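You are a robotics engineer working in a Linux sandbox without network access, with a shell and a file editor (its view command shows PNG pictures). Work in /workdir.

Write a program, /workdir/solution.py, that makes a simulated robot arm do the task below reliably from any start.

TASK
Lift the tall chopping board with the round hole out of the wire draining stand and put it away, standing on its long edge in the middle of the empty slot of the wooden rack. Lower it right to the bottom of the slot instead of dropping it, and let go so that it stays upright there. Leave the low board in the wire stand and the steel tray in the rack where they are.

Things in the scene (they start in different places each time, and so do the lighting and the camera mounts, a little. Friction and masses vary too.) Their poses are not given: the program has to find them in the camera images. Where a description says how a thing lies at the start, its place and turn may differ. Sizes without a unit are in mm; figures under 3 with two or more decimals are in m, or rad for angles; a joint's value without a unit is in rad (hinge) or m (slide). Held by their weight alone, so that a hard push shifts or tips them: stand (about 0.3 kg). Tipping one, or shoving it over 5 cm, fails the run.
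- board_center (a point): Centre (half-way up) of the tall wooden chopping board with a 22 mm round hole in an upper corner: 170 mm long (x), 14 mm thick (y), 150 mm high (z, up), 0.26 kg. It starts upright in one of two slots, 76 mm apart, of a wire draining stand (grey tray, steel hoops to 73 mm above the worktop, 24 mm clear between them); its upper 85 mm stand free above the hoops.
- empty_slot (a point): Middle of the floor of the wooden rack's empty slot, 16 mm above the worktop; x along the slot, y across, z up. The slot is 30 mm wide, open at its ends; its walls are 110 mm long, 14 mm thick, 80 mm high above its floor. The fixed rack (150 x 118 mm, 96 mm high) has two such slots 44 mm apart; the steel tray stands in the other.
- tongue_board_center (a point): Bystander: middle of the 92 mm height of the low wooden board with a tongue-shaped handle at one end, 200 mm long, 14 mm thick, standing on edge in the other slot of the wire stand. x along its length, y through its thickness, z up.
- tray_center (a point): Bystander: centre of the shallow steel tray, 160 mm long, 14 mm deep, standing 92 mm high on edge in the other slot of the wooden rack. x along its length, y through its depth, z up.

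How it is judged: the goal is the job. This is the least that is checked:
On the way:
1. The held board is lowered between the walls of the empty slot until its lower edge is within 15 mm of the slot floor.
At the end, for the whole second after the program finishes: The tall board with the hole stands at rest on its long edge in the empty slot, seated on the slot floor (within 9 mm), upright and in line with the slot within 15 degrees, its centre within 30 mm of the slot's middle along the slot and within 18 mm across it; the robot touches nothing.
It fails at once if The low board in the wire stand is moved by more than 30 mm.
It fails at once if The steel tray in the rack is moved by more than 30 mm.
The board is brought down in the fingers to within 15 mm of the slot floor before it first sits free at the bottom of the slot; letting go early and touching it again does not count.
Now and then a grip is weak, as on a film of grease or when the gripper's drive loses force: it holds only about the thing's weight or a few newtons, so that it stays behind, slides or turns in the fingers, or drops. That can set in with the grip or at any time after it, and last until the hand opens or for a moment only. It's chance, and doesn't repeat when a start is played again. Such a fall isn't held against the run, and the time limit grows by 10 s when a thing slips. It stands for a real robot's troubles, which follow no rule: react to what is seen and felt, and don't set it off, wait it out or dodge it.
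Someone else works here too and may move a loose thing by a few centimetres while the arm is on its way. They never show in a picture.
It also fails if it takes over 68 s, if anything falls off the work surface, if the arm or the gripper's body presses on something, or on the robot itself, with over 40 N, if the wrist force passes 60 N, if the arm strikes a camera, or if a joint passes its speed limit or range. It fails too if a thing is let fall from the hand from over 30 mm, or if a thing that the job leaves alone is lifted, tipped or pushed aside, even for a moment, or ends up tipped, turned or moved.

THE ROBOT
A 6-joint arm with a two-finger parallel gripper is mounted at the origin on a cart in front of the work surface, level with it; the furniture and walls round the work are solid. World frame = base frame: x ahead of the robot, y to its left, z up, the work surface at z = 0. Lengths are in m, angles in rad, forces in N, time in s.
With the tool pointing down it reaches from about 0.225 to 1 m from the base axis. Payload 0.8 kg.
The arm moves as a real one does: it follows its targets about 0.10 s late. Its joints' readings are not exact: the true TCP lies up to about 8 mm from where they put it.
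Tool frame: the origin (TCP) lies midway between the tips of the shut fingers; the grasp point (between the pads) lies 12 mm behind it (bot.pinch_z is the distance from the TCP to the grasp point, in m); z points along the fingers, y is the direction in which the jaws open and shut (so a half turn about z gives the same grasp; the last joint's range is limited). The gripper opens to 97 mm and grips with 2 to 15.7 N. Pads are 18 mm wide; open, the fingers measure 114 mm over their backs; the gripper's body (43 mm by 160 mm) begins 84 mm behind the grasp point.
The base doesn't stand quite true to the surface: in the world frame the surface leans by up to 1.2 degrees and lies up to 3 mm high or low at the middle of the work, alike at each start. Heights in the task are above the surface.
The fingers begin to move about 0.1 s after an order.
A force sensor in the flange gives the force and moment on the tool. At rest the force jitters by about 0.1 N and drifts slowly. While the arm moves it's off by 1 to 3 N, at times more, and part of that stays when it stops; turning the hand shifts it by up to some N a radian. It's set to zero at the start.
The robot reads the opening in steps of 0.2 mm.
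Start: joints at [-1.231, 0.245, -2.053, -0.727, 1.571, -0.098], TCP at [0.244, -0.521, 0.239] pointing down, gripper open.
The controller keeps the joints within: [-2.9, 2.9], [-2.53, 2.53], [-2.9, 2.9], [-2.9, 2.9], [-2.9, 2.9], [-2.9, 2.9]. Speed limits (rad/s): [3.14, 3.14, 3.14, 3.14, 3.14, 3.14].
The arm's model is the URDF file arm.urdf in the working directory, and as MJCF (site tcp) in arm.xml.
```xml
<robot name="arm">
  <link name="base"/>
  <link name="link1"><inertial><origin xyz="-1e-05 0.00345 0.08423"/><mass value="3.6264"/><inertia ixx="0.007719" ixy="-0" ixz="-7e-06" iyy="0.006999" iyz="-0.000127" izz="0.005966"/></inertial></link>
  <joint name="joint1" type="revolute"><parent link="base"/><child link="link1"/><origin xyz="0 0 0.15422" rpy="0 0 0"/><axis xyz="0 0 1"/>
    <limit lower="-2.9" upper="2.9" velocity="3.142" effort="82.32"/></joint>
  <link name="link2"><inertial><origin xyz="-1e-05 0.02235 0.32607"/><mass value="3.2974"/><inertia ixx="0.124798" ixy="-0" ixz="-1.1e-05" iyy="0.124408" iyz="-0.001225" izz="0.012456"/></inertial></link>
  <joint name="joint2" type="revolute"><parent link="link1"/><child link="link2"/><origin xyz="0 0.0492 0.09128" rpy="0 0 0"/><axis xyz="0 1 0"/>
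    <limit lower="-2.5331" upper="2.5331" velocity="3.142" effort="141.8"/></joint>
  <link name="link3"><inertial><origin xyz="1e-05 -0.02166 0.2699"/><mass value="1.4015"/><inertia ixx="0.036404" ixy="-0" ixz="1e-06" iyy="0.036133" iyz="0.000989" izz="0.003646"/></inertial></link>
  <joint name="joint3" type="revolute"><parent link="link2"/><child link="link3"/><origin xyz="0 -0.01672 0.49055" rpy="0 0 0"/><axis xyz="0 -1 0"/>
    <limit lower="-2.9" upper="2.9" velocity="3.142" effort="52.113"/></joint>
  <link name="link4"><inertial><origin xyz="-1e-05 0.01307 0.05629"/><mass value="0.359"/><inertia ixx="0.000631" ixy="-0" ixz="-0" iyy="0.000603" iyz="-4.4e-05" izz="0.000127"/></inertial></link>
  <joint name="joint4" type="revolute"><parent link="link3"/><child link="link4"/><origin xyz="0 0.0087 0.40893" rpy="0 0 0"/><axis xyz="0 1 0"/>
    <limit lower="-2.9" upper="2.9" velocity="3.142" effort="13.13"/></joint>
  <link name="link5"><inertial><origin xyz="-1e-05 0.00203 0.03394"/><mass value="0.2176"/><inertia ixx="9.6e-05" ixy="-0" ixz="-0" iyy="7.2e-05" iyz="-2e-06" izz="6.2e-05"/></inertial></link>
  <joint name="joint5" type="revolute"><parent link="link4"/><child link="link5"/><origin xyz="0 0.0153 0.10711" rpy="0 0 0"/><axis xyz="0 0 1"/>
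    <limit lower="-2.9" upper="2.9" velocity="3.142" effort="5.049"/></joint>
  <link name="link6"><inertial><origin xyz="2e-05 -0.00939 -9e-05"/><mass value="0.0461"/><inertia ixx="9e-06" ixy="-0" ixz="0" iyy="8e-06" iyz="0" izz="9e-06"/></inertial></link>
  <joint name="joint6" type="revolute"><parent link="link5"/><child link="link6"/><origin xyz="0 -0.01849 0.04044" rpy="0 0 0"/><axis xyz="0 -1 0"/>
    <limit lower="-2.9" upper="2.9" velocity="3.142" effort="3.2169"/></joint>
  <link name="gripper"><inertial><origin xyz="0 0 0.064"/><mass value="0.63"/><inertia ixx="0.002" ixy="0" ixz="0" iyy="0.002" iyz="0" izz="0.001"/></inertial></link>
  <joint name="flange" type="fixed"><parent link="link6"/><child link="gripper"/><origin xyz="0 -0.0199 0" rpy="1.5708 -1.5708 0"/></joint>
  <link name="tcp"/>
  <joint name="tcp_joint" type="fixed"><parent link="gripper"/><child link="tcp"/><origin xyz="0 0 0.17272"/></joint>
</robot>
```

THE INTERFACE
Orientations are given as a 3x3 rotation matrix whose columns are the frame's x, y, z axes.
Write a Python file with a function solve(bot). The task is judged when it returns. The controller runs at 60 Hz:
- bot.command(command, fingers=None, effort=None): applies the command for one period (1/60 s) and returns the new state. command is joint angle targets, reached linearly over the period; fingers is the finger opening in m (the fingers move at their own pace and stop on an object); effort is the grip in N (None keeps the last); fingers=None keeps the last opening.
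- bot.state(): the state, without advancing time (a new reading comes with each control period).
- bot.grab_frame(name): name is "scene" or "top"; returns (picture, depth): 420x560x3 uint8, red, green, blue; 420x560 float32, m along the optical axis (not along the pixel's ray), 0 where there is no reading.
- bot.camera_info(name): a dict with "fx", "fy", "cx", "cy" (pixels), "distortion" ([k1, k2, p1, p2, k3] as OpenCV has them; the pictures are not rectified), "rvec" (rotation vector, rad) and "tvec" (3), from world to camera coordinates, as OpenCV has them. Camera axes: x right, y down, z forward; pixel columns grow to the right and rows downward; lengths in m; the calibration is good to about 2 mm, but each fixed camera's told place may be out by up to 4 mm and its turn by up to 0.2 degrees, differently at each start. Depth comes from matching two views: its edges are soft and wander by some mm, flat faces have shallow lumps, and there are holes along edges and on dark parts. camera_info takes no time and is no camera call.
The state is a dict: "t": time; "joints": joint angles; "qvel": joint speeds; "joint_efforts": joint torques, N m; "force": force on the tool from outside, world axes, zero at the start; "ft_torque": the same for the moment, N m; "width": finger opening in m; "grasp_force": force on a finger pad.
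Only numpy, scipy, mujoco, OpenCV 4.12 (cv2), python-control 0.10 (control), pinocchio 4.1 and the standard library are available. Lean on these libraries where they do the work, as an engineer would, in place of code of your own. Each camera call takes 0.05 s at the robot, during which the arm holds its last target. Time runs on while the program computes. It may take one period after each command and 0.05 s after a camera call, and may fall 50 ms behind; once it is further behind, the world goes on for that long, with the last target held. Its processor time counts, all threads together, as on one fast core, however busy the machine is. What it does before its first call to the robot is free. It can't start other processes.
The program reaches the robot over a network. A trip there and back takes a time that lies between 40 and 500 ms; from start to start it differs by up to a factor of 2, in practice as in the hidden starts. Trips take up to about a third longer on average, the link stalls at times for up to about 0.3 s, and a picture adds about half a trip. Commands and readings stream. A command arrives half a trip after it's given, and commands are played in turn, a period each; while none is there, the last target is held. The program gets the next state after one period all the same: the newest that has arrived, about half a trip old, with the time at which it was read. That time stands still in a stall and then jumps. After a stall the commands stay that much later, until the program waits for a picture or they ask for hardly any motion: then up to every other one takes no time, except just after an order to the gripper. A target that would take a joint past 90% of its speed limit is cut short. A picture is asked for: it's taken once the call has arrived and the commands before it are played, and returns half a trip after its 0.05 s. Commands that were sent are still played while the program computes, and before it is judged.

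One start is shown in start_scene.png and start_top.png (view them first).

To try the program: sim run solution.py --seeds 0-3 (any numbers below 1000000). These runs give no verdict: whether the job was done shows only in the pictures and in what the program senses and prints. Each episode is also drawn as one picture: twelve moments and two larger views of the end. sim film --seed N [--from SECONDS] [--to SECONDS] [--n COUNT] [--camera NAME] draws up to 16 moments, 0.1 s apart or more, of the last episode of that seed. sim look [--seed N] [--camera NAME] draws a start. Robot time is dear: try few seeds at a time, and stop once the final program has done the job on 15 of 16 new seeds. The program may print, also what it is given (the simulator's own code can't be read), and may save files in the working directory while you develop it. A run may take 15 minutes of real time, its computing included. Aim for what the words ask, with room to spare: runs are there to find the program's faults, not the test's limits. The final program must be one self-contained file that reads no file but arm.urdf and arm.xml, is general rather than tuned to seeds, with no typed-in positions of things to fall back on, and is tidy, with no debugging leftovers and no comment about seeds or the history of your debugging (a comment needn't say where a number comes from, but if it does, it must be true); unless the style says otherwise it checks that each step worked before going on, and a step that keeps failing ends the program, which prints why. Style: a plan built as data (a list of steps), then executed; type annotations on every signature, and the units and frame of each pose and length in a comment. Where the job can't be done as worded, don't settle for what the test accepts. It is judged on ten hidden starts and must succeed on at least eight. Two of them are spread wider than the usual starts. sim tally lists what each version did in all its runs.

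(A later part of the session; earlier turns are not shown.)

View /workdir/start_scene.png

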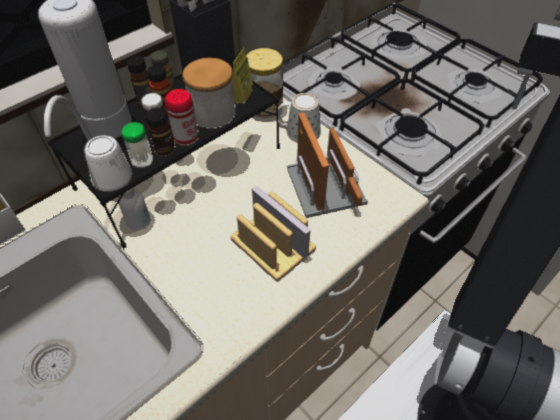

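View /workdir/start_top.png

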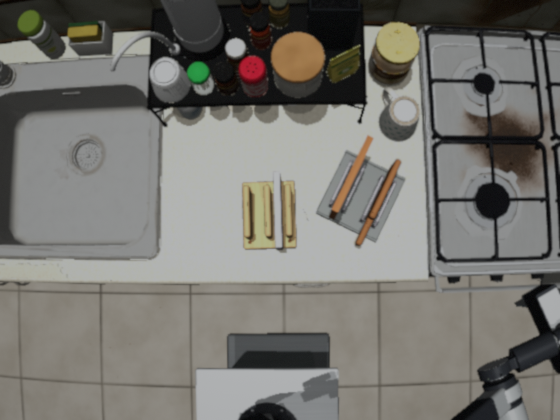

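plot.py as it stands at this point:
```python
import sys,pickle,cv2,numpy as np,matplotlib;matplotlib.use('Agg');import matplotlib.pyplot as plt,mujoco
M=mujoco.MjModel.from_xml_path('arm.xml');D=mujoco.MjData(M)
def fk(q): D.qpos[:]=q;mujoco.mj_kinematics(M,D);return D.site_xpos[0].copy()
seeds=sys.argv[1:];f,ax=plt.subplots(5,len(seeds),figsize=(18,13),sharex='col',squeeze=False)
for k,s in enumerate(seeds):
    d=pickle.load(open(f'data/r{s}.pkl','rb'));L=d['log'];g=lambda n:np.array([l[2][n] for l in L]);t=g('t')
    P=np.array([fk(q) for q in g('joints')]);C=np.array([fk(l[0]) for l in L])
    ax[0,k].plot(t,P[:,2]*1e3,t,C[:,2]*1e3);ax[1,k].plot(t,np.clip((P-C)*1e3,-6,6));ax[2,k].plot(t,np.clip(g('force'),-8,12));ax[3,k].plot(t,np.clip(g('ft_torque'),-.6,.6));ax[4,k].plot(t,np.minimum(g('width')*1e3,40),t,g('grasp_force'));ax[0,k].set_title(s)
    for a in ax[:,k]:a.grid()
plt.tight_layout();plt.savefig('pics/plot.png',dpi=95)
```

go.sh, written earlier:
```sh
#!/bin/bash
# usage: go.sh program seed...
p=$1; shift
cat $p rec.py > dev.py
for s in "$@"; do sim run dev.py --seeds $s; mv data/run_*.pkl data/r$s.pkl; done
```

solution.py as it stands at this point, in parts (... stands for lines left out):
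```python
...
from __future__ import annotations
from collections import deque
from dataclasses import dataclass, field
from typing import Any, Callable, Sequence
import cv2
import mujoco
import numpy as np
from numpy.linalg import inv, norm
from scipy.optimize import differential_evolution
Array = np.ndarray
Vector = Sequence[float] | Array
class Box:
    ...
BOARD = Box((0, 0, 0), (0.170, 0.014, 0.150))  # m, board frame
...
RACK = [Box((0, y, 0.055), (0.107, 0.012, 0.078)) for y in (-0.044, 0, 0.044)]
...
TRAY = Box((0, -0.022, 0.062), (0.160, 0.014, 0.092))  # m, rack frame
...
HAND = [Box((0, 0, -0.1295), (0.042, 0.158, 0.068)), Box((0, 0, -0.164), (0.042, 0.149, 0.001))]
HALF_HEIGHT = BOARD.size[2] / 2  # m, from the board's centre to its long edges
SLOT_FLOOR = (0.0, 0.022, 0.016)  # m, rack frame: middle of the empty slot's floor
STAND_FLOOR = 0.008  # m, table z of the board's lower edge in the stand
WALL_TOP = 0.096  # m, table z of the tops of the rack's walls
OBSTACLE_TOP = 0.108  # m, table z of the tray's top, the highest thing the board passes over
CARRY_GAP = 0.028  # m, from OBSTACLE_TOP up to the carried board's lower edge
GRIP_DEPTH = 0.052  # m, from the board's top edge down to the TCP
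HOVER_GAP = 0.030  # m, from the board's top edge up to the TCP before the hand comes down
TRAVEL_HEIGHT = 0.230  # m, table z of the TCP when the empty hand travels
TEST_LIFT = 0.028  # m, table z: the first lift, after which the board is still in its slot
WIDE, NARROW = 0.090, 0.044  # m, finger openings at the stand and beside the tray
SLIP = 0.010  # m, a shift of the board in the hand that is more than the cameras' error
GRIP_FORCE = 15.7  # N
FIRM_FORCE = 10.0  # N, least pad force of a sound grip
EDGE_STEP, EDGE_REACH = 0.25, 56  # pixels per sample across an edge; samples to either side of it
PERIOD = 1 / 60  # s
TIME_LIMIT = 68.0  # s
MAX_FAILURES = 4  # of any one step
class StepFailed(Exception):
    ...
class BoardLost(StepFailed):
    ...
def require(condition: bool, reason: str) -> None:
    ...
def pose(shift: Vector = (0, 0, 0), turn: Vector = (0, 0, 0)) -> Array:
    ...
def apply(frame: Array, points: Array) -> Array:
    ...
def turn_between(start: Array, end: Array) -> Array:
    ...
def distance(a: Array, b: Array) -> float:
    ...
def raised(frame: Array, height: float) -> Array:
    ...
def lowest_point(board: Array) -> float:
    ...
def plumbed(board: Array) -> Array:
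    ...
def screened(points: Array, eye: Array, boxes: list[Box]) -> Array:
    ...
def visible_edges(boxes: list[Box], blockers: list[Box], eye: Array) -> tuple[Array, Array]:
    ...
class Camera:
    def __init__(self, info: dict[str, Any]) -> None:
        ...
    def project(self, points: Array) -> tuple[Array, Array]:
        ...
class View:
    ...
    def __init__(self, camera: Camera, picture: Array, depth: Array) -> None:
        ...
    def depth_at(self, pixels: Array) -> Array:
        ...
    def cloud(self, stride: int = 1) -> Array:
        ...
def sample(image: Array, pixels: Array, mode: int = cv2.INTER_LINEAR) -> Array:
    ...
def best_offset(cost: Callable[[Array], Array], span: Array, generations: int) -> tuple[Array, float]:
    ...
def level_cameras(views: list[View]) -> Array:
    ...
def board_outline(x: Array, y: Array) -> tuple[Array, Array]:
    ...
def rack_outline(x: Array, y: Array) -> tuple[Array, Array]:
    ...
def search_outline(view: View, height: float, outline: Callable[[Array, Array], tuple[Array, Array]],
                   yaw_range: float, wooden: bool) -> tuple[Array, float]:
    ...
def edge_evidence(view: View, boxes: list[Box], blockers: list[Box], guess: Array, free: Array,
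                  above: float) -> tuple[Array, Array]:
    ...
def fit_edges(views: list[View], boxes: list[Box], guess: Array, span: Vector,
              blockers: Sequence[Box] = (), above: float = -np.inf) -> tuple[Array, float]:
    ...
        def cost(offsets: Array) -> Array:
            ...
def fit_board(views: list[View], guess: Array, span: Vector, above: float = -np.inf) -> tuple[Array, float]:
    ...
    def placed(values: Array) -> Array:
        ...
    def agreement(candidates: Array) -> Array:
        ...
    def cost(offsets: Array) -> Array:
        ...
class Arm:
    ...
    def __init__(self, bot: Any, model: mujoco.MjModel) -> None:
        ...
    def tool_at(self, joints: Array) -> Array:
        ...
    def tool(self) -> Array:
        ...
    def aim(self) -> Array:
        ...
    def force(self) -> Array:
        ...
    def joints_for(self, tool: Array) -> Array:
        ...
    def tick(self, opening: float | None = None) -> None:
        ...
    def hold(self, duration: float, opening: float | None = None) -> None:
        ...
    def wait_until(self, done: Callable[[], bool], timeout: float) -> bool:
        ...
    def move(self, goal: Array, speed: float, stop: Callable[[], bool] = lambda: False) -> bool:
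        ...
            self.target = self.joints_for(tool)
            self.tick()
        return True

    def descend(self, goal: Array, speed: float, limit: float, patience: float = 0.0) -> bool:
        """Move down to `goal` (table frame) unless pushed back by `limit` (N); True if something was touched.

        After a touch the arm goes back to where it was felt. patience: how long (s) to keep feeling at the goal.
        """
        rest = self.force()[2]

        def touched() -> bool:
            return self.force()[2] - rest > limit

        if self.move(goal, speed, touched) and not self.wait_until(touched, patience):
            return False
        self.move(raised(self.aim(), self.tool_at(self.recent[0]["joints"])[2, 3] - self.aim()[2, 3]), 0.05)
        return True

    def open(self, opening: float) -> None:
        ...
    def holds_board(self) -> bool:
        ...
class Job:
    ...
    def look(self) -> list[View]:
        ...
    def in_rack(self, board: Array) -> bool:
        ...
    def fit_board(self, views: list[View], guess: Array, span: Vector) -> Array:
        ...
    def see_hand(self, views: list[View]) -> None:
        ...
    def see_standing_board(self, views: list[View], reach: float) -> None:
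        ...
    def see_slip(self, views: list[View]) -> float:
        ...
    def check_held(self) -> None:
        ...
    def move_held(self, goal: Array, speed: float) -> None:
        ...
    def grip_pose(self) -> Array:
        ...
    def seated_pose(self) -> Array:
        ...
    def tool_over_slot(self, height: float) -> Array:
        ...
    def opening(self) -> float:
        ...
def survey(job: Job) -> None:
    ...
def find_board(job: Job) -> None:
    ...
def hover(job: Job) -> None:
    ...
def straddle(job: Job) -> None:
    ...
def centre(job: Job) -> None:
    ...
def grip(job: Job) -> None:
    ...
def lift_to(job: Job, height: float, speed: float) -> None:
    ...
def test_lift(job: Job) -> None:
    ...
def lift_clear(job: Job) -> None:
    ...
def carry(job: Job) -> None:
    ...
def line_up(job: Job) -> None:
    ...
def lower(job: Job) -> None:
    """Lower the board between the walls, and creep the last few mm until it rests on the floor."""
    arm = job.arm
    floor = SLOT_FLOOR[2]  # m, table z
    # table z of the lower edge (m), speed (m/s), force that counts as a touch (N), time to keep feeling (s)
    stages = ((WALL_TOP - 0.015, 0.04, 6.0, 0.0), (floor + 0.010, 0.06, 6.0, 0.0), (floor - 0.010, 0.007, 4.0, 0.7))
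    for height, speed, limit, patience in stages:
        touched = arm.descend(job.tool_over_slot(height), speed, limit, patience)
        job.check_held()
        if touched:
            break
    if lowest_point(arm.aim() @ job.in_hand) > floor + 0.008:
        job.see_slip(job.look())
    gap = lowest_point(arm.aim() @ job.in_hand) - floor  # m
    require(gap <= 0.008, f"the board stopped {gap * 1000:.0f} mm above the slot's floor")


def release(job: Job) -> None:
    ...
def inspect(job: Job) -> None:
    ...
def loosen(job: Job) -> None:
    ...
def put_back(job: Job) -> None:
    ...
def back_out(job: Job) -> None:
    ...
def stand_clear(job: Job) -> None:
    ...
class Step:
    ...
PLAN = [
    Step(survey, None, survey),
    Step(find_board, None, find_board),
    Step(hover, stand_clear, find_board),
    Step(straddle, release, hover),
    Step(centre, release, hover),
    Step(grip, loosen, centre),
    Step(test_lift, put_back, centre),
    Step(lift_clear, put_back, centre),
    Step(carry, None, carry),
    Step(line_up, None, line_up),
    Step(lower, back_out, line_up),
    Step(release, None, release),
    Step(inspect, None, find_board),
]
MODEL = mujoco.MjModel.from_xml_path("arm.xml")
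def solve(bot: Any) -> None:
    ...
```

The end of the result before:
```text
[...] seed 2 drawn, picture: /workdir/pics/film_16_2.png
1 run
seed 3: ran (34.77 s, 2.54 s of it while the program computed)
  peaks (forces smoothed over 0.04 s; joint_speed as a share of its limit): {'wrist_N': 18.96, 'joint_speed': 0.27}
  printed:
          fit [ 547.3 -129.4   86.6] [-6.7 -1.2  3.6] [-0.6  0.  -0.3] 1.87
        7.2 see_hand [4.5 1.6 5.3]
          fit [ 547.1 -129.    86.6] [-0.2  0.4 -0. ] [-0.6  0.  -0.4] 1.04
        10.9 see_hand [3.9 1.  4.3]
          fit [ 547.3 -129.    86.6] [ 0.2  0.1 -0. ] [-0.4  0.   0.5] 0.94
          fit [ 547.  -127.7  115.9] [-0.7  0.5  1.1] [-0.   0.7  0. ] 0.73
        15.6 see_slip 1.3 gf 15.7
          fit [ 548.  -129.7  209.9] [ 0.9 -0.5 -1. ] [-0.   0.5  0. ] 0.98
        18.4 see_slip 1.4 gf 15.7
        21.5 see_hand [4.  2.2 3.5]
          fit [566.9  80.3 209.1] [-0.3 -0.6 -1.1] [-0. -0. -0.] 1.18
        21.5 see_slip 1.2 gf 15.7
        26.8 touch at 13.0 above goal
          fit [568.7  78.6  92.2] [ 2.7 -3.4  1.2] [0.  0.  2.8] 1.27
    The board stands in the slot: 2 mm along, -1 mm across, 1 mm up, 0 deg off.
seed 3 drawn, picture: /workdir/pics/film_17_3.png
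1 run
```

```bash
cd /workdir; python3 plot.py 1 2
```

View /workdir/pics/plot.png

View /workdir/pics/film_15_1.png

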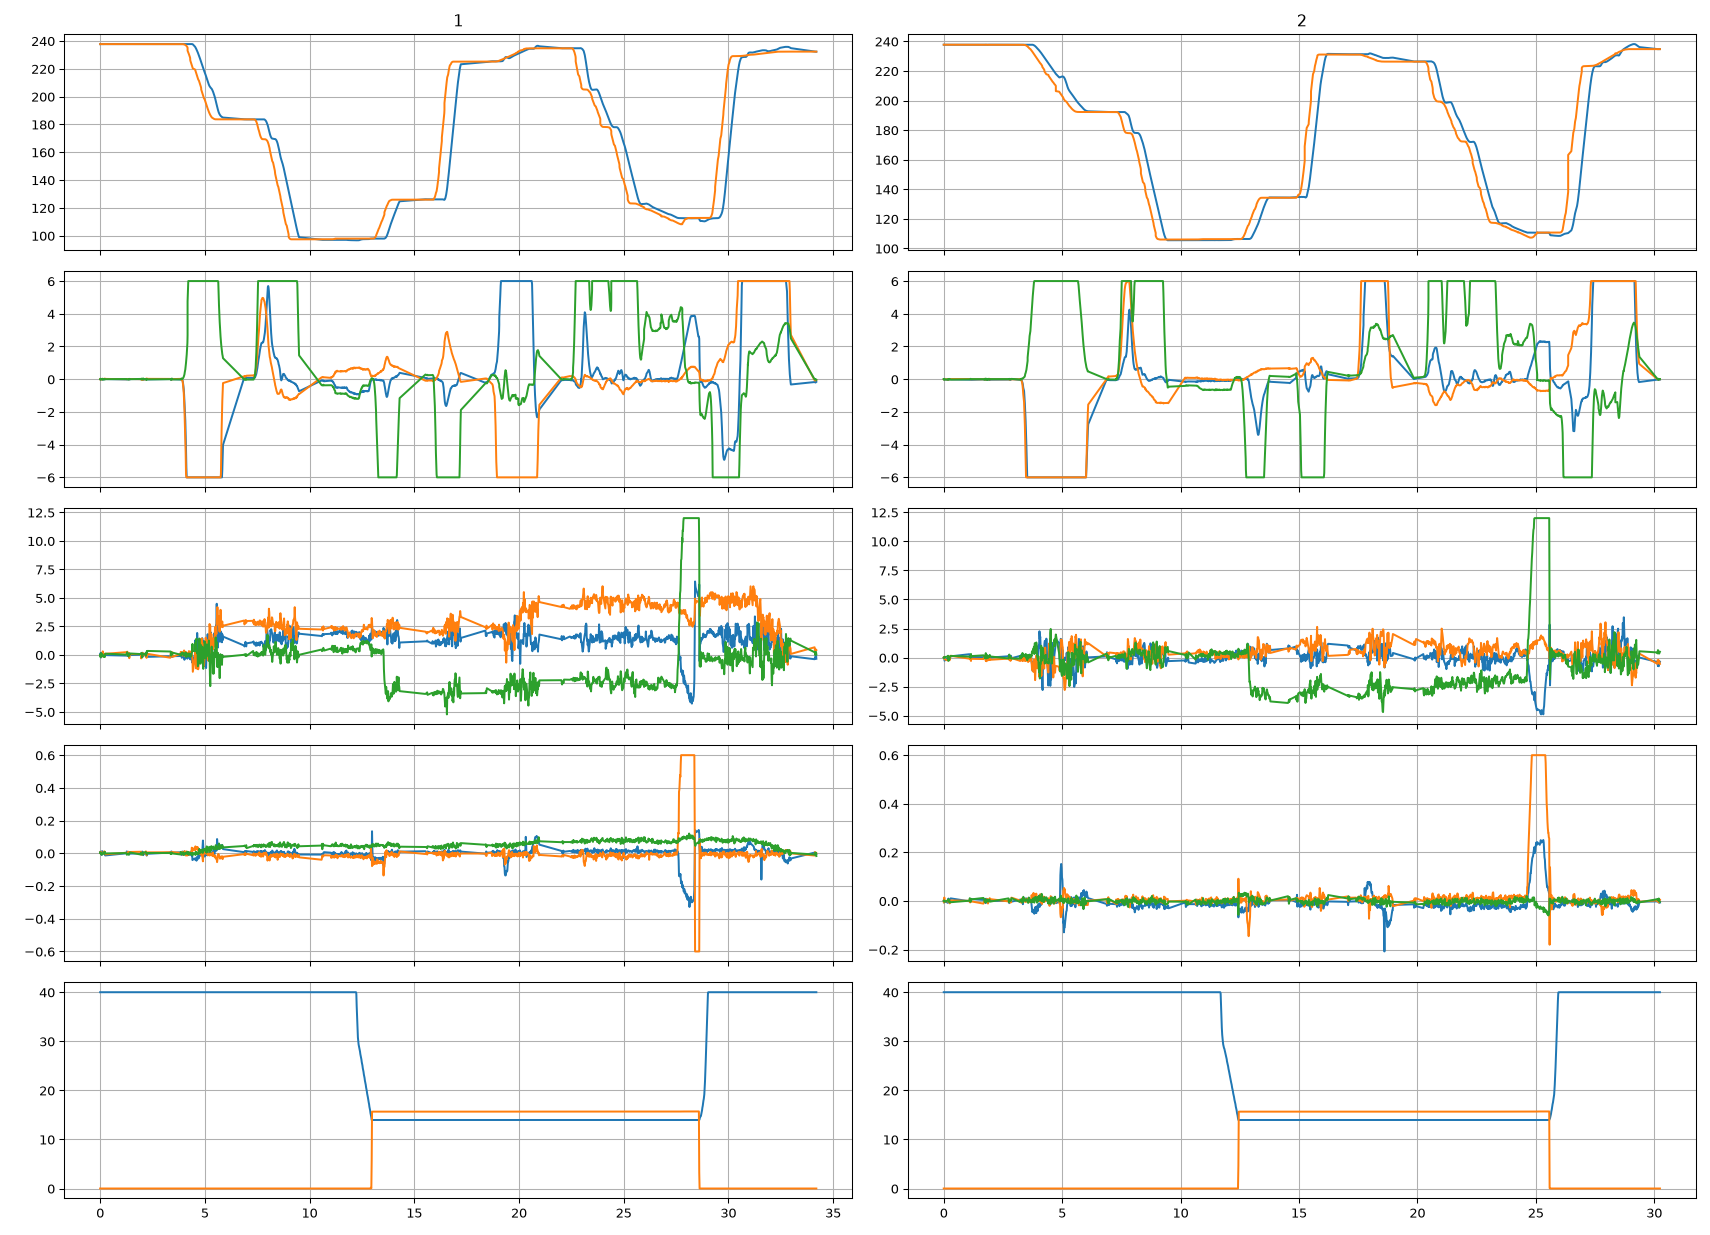

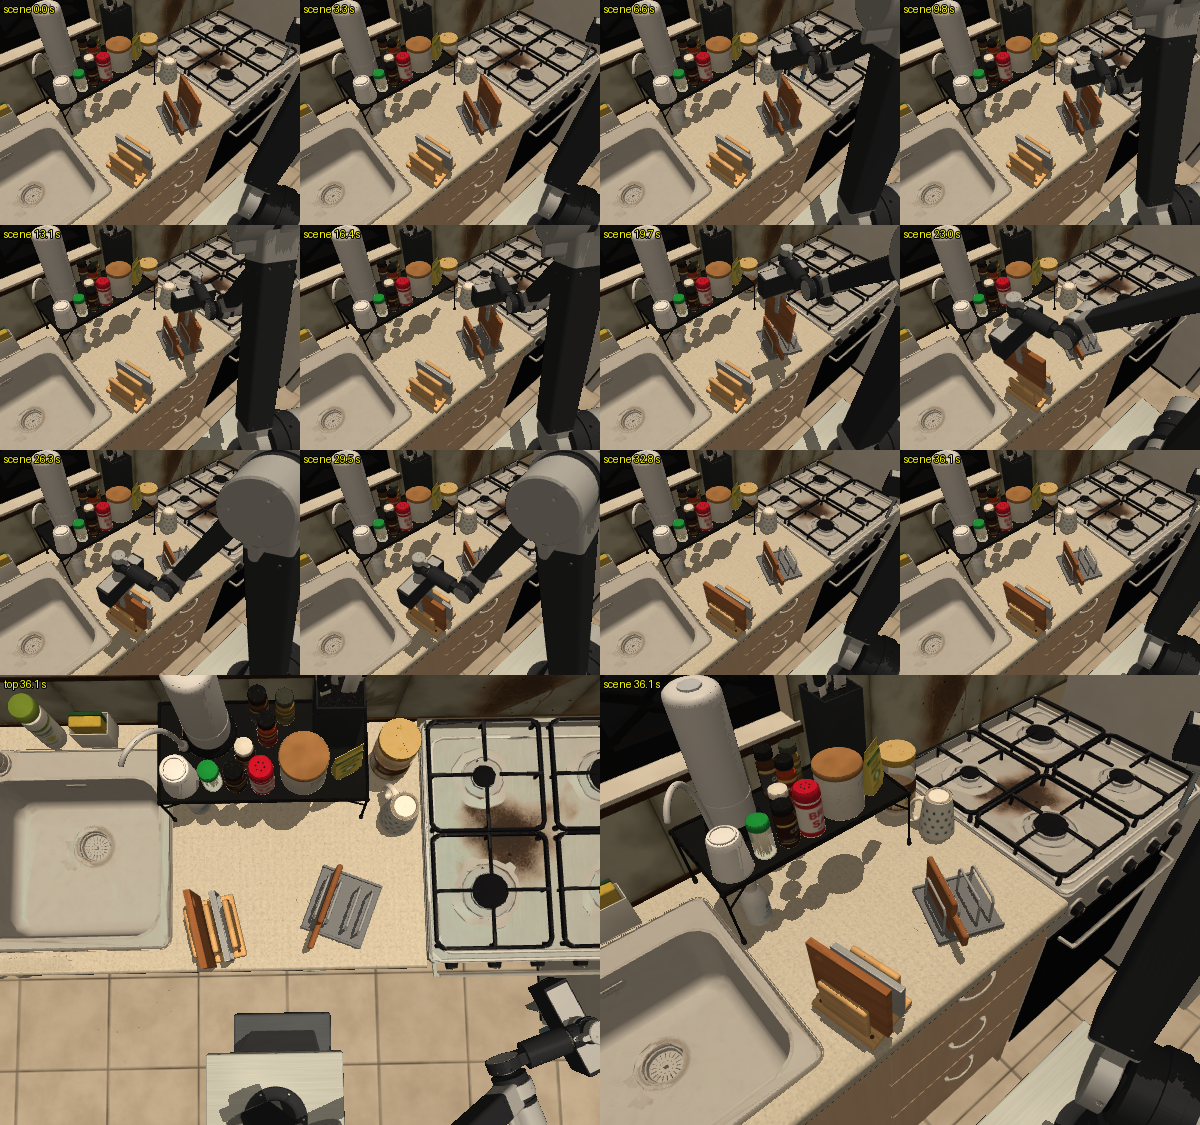

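```bash
cd /workdir; python3 - <<'E'
s=open('solution.py').read()
def rep(a,b):
    global s
    assert s.count(a)==1,a
    s=s.replace(a,b)
rep('''        self.move(raised(self.aim(), self.tool_at(self.recent[0]["joints"])[2, 3] - self.aim()[2, 3]), 0.05)
''','''        felt_at = self.tool_at(self.recent[0]["joints"])[2, 3]  # m, table z
        self.move(raised(self.aim(), felt_at + 0.0015 - self.aim()[2, 3]), 0.05)
        self.wait_until(lambda: self.force()[2] - rest < 6.0, 1.0)
''')
rep("After a touch the arm goes back to where it was felt. patience","After a touch the arm eases off. patience")
rep("(floor - 0.010, 0.007, 4.0, 0.7)","(floor - 0.010, 0.006, 3.0, 0.7)")
open('solution.py','w').write(s)
E
./go.sh solution.py 4 6 7 8 9 10 | grep -v "^1 run"
```

```text
seed 4: ran (40.68 s, 3.27 s of it while the program computed)
  peaks (forces smoothed over 0.04 s; joint_speed as a share of its limit): {'wrist_N': 14.12, 'joint_speed': 0.29}
  printed:
          fit [483.4  12.8  84. ] [-3.2  2.   1. ] [ 0.2 -0.  -0.1] 0.79
        6.6 see_hand [-0.4  2.9  6.3]
          fit [482.5  13.1  84. ] [-1.   0.1  0. ] [ 0. -0.  0.] 0.38
    6.6 s: hover failed: the board is not seen where it should be
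          fit [483.   12.9  82.9] [ 0.2  3.1 -0.1] [ 0.3 -0.  -0.1] 0.79
        14.7 see_hand [0.3 2.8 5.7]
          fit [482.5  12.9  82.9] [-0.5 -0.1  0. ] [-0.  0. -0.] 0.52
        17.9 see_hand [-0.3  3.   5.5]
          fit [482.9  12.9  82.9] [0.4 0.1 0. ] [-0.4  0.   0.2] 0.69
          fit [482.8  13.  111.7] [-0.2  0.   0.5] [-0.   0.2 -0. ] 0.80
        22.1 see_slip 0.5 gf 15.6
          fit [484.1  12.2 210.6] [ 1.6 -0.3 -0.2] [ 0. -0. -0.] 0.68
        24.5 see_slip 1.6 gf 15.6
        27.4 see_hand [1.4 3.8 5.8]
          fit [ 540.4 -247.   210.8] [ 1.5 -0.6 -0.1] [-0.  0. -0.] 1.21
        27.4 see_slip 1.5 gf 15.6
        33.8 touch at 13.4 above goal
          fit [ 539.  -248.6   92. ] [ 6.1 -5.7  1. ] [-1.3 -0.  -2.6] 1.40
    The board stands in the slot: 2 mm along, -2 mm across, 1 mm up, 0 deg off.
seed 4 drawn, picture: /workdir/pics/film_18_4.png
seed 6: ran (34.72 s, 2.69 s of it while the program computed)
  peaks (forces smoothed over 0.04 s; joint_speed as a share of its limit): {'wrist_N': 17.56, 'joint_speed': 0.26}
  printed:
          fit [480.5  82.5  84.9] [2.5 0.5 1.9] [ 0.  -0.  -0.1] 0.94
        7.2 see_hand [3.4 2.8 7.3]
          fit [480.8  83.   85. ] [0.4 0.5 0.1] [-0.1 -0.  -0.1] 0.70
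        10.8 see_hand [3.7 2.3 6.3]
          fit [480.6  83.1  85. ] [-0.2  0.1  0. ] [-0.2  0.   0.3] 0.47
          fit [480.5  84.2 113.4] [-0.5  0.9 -0.1] [ 0.   0.4 -0. ] 0.50
        15.5 see_slip 0.7 gf 15.6
          fit [481.7  83.4 211.3] [1.2 0.3 0.5] [ 0.   0.4 -0. ] 0.64
        18.1 see_slip 1.3 gf 15.6
        21.3 see_hand [6.  1.7 6.9]
          fit [ 486.2 -207.4  210.2] [ 0.6 -0.2 -1.4] [ 0.   0.4 -0. ] 1.06
        21.3 see_slip 1.5 gf 15.6
        27.9 touch at 14.1 above goal
          fit [ 486.3 -209.4   89.1] [ 4.3 -3.4 -1.9] [ 0. -0. -3.] 1.13
    The board stands in the slot: 3 mm along, -3 mm across, -2 mm up, 0 deg off.
seed 6 drawn, picture: /workdir/pics/film_19_6.png
seed 7: ran (32.55 s, 2.66 s of it while the program computed)
  peaks (forces smoothed over 0.04 s; joint_speed as a share of its limit): {'wrist_N': 18.46, 'joint_speed': 0.31}
  printed:
          fit [ 552.7 -116.4   85.7] [10.8 -0.3  2.7] [-0.2 -0.  -0.1] 0.72
        6.4 see_hand [0.7 5.4 5.4]
          fit [ 552.1 -117.2   85.6] [-0.7 -0.7 -0.2] [-0.5 -0.  -0.5] 0.67
        9.7 see_hand [0.  4.4 5.4]
          fit [ 557.9 -120.8   85.5] [ 5.  -4.6 -0.1] [-4.7  0.   1.1] 0.76
          fit [ 553.1 -121.   113.7] [-4.7  0.6  0.2] [-0.  -0.9  0. ] 0.88
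        14.1 see_slip 4.7 gf 15.6
          fit [ 553.7 -121.8  210.5] [-4.2  0.3 -1.3] [ 0.   0.2 -0. ] 0.65
        16.6 see_slip 4.4 gf 15.5
        19.1 see_hand [1.  3.8 7. ]
          fit [435.  14. 213.] [-5.3  0.3  0.2] [-0.  -0.4 -0. ] 0.54
        19.1 see_slip 5.3 gf 15.5
        25.6 touch at 14.2 above goal
          fit [433.5  17.   95. ] [2.9 3.5 4. ] [2.5 0.1 2.2] 0.83
    The board stands in the slot: -6 mm along, 3 mm across, 4 mm up, 2 deg off.
seed 7 drawn, picture: /workdir/pics/film_20_7.png
seed 8: ran (34.79 s, 2.6 s of it while the program computed)
  peaks (forces smoothed over 0.04 s; joint_speed as a share of its limit): {'wrist_N': 20.88, 'joint_speed': 0.25}
  printed:
          fit [579.8 144.8  79.6] [ 5.8  6.8 -3.4] [-0.2 -0.  -0.6] 1.48
        7.3 see_hand [3.5 3.6 4.8]
          fit [581.2 144.3  79.6] [ 1.4 -0.5  0. ] [-0.6 -0.   0.1] 1.28
        10.7 see_hand [3.4 2.6 3.1]
          fit [580.  145.   79.6] [-1.2  0.8  0. ] [-0.2 -0.   0.1] 0.84
          fit [580.  146.5 108.4] [-0.4  1.1  0.3] [0.  0.1 0. ] 0.93
        15.0 see_slip 0.5 gf 15.6
          fit [582.  145.1 212. ] [ 2.  -0.   0.5] [ 0.  -0.2  0. ] 1.07
        17.5 see_slip 2.0 gf 15.6
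        21.1 see_hand [4.7 1.7 6.5]
          fit [ 439.6 -217.9  214.3] [ 1.1 -0.1 -0.1] [ 0.   0.2 -0. ] 1.39
        21.1 see_slip 1.1 gf 15.6
        28.0 touch at 13.3 above goal
          fit [ 439.6 -218.8   91.9] [ 0.8 -5.   0.9] [-1.9 -0.  -1.4] 1.48
    The board stands in the slot: 2 mm along, -2 mm across, 1 mm up, 0 deg off.
seed 8 drawn, picture: /workdir/pics/film_21_8.png
seed 9: ran (35.45 s, 2.73 s of it while the program computed)
  peaks (forces smoothed over 0.04 s; joint_speed as a share of its limit): {'wrist_N': 7.29, 'joint_speed': 0.3}
  printed:
          fit [ 542.  -212.5   84.7] [ 2.6 -3.9  1.7] [-1.4 -0.   1.6] 1.91
        7.2 see_hand [4.3 5.  4.5]
          fit [ 542.1 -212.3   84.5] [ 0.2  0.1 -0.2] [-1.1  0.  -0.2] 1.39
        10.8 see_hand [3.9 4.4 4. ]
          fit [ 542.  -212.    84.5] [0.1 0.4 0. ] [-0.8  0.   0.4] 1.32
          fit [ 541.1 -210.5  113.4] [-0.9  1.6  0.4] [-0.   0.1  0. ] 1.49
        15.4 see_slip 1.0 gf 15.6
          fit [ 541.9 -211.7  211.4] [0.1 0.1 0.4] [-0. -0.  0.] 1.54
        18.1 see_slip 0.4 gf 15.6
        21.4 see_hand [4.9 4.2 3.9]
          fit [499.1  59.3 213.1] [-1.3 -0.2  2.2] [ 0.  -0.2 -0. ] 1.26
        21.4 see_slip 2.6 gf 15.7
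        27.9 touch at 12.2 above goal
          fit [495.9  60.6  92.6] [ 1.6 -1.7  1.6] [-0.1 -0.  -1.8] 1.36
    The board stands in the slot: -3 mm along, 1 mm across, 2 mm up, 0 deg off.
seed 9 drawn, picture: /workdir/pics/film_22_9.png
seed 10: ran (46.35 s, 3.05 s of it while the program computed)
  peaks (forces smoothed over 0.04 s; joint_speed as a share of its limit): {'wrist_N': 32.25, 'joint_speed': 0.26}
  printed:
          fit [457.3 -21.6  85.7] [3.1 1.2 2.7] [-0.2  0.  -1. ] 1.51
        7.8 see_hand [2.6 3.4 6. ]
          fit [456.5 -21.4  85.7] [-0.8  0.  -0. ] [-0.2  0.   0. ] 0.79
        11.6 see_hand [3.2 3.5 4.5]
          fit [456.9 -21.7  85.7] [ 0.5 -0.2  0. ] [0.1 0.  0.1] 1.02
          fit [457.3 -21.8 129. ] [ 0.4 -0.  15.2] [ 0.  -1.1  0. ] 0.98
        16.5 see_slip 15.2 gf 15.6
    16.5 s: test_lift failed: weak grip: slid 15 mm, 15.6 N on the pads
        18.9 touch at 31.4 above goal
        21.6 see_hand [3.1 3.7 5.2]
          fit [449.4 -19.6  85.7] [-7.9 -0.   0. ] [-0. -0.  0.] 1.10
          fit [448.5 -18.3 115.9] [-1.7  1.1  1.9] [-0.   0.6 -0. ] 0.91
        26.7 see_slip 2.5 gf 15.7
          fit [450.1 -20.1 211. ] [ 0.8 -0.3  0.1] [-0.   0.3  0. ] 1.02
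        29.5 see_slip 0.8 gf 15.7
        32.7 see_hand [4.3 2.7 4.6]
          fit [ 502.2 -227.2  210.1] [-0.1  0.5 -0.6] [-0.   0.2 -0. ] 1.17
        32.7 see_slip 0.6 gf 15.7
        39.2 touch at 15.1 above goal
          fit [ 502.1 -226.2   92.7] [ 0.1 -0.2  1.7] [-0.1  0.1 -5.2] 1.33
    The board stands in the slot: 1 mm along, 0 mm across, 2 mm up, 0 deg off.
seed 10 drawn, picture: /workdir/pics/film_23_10.png
```

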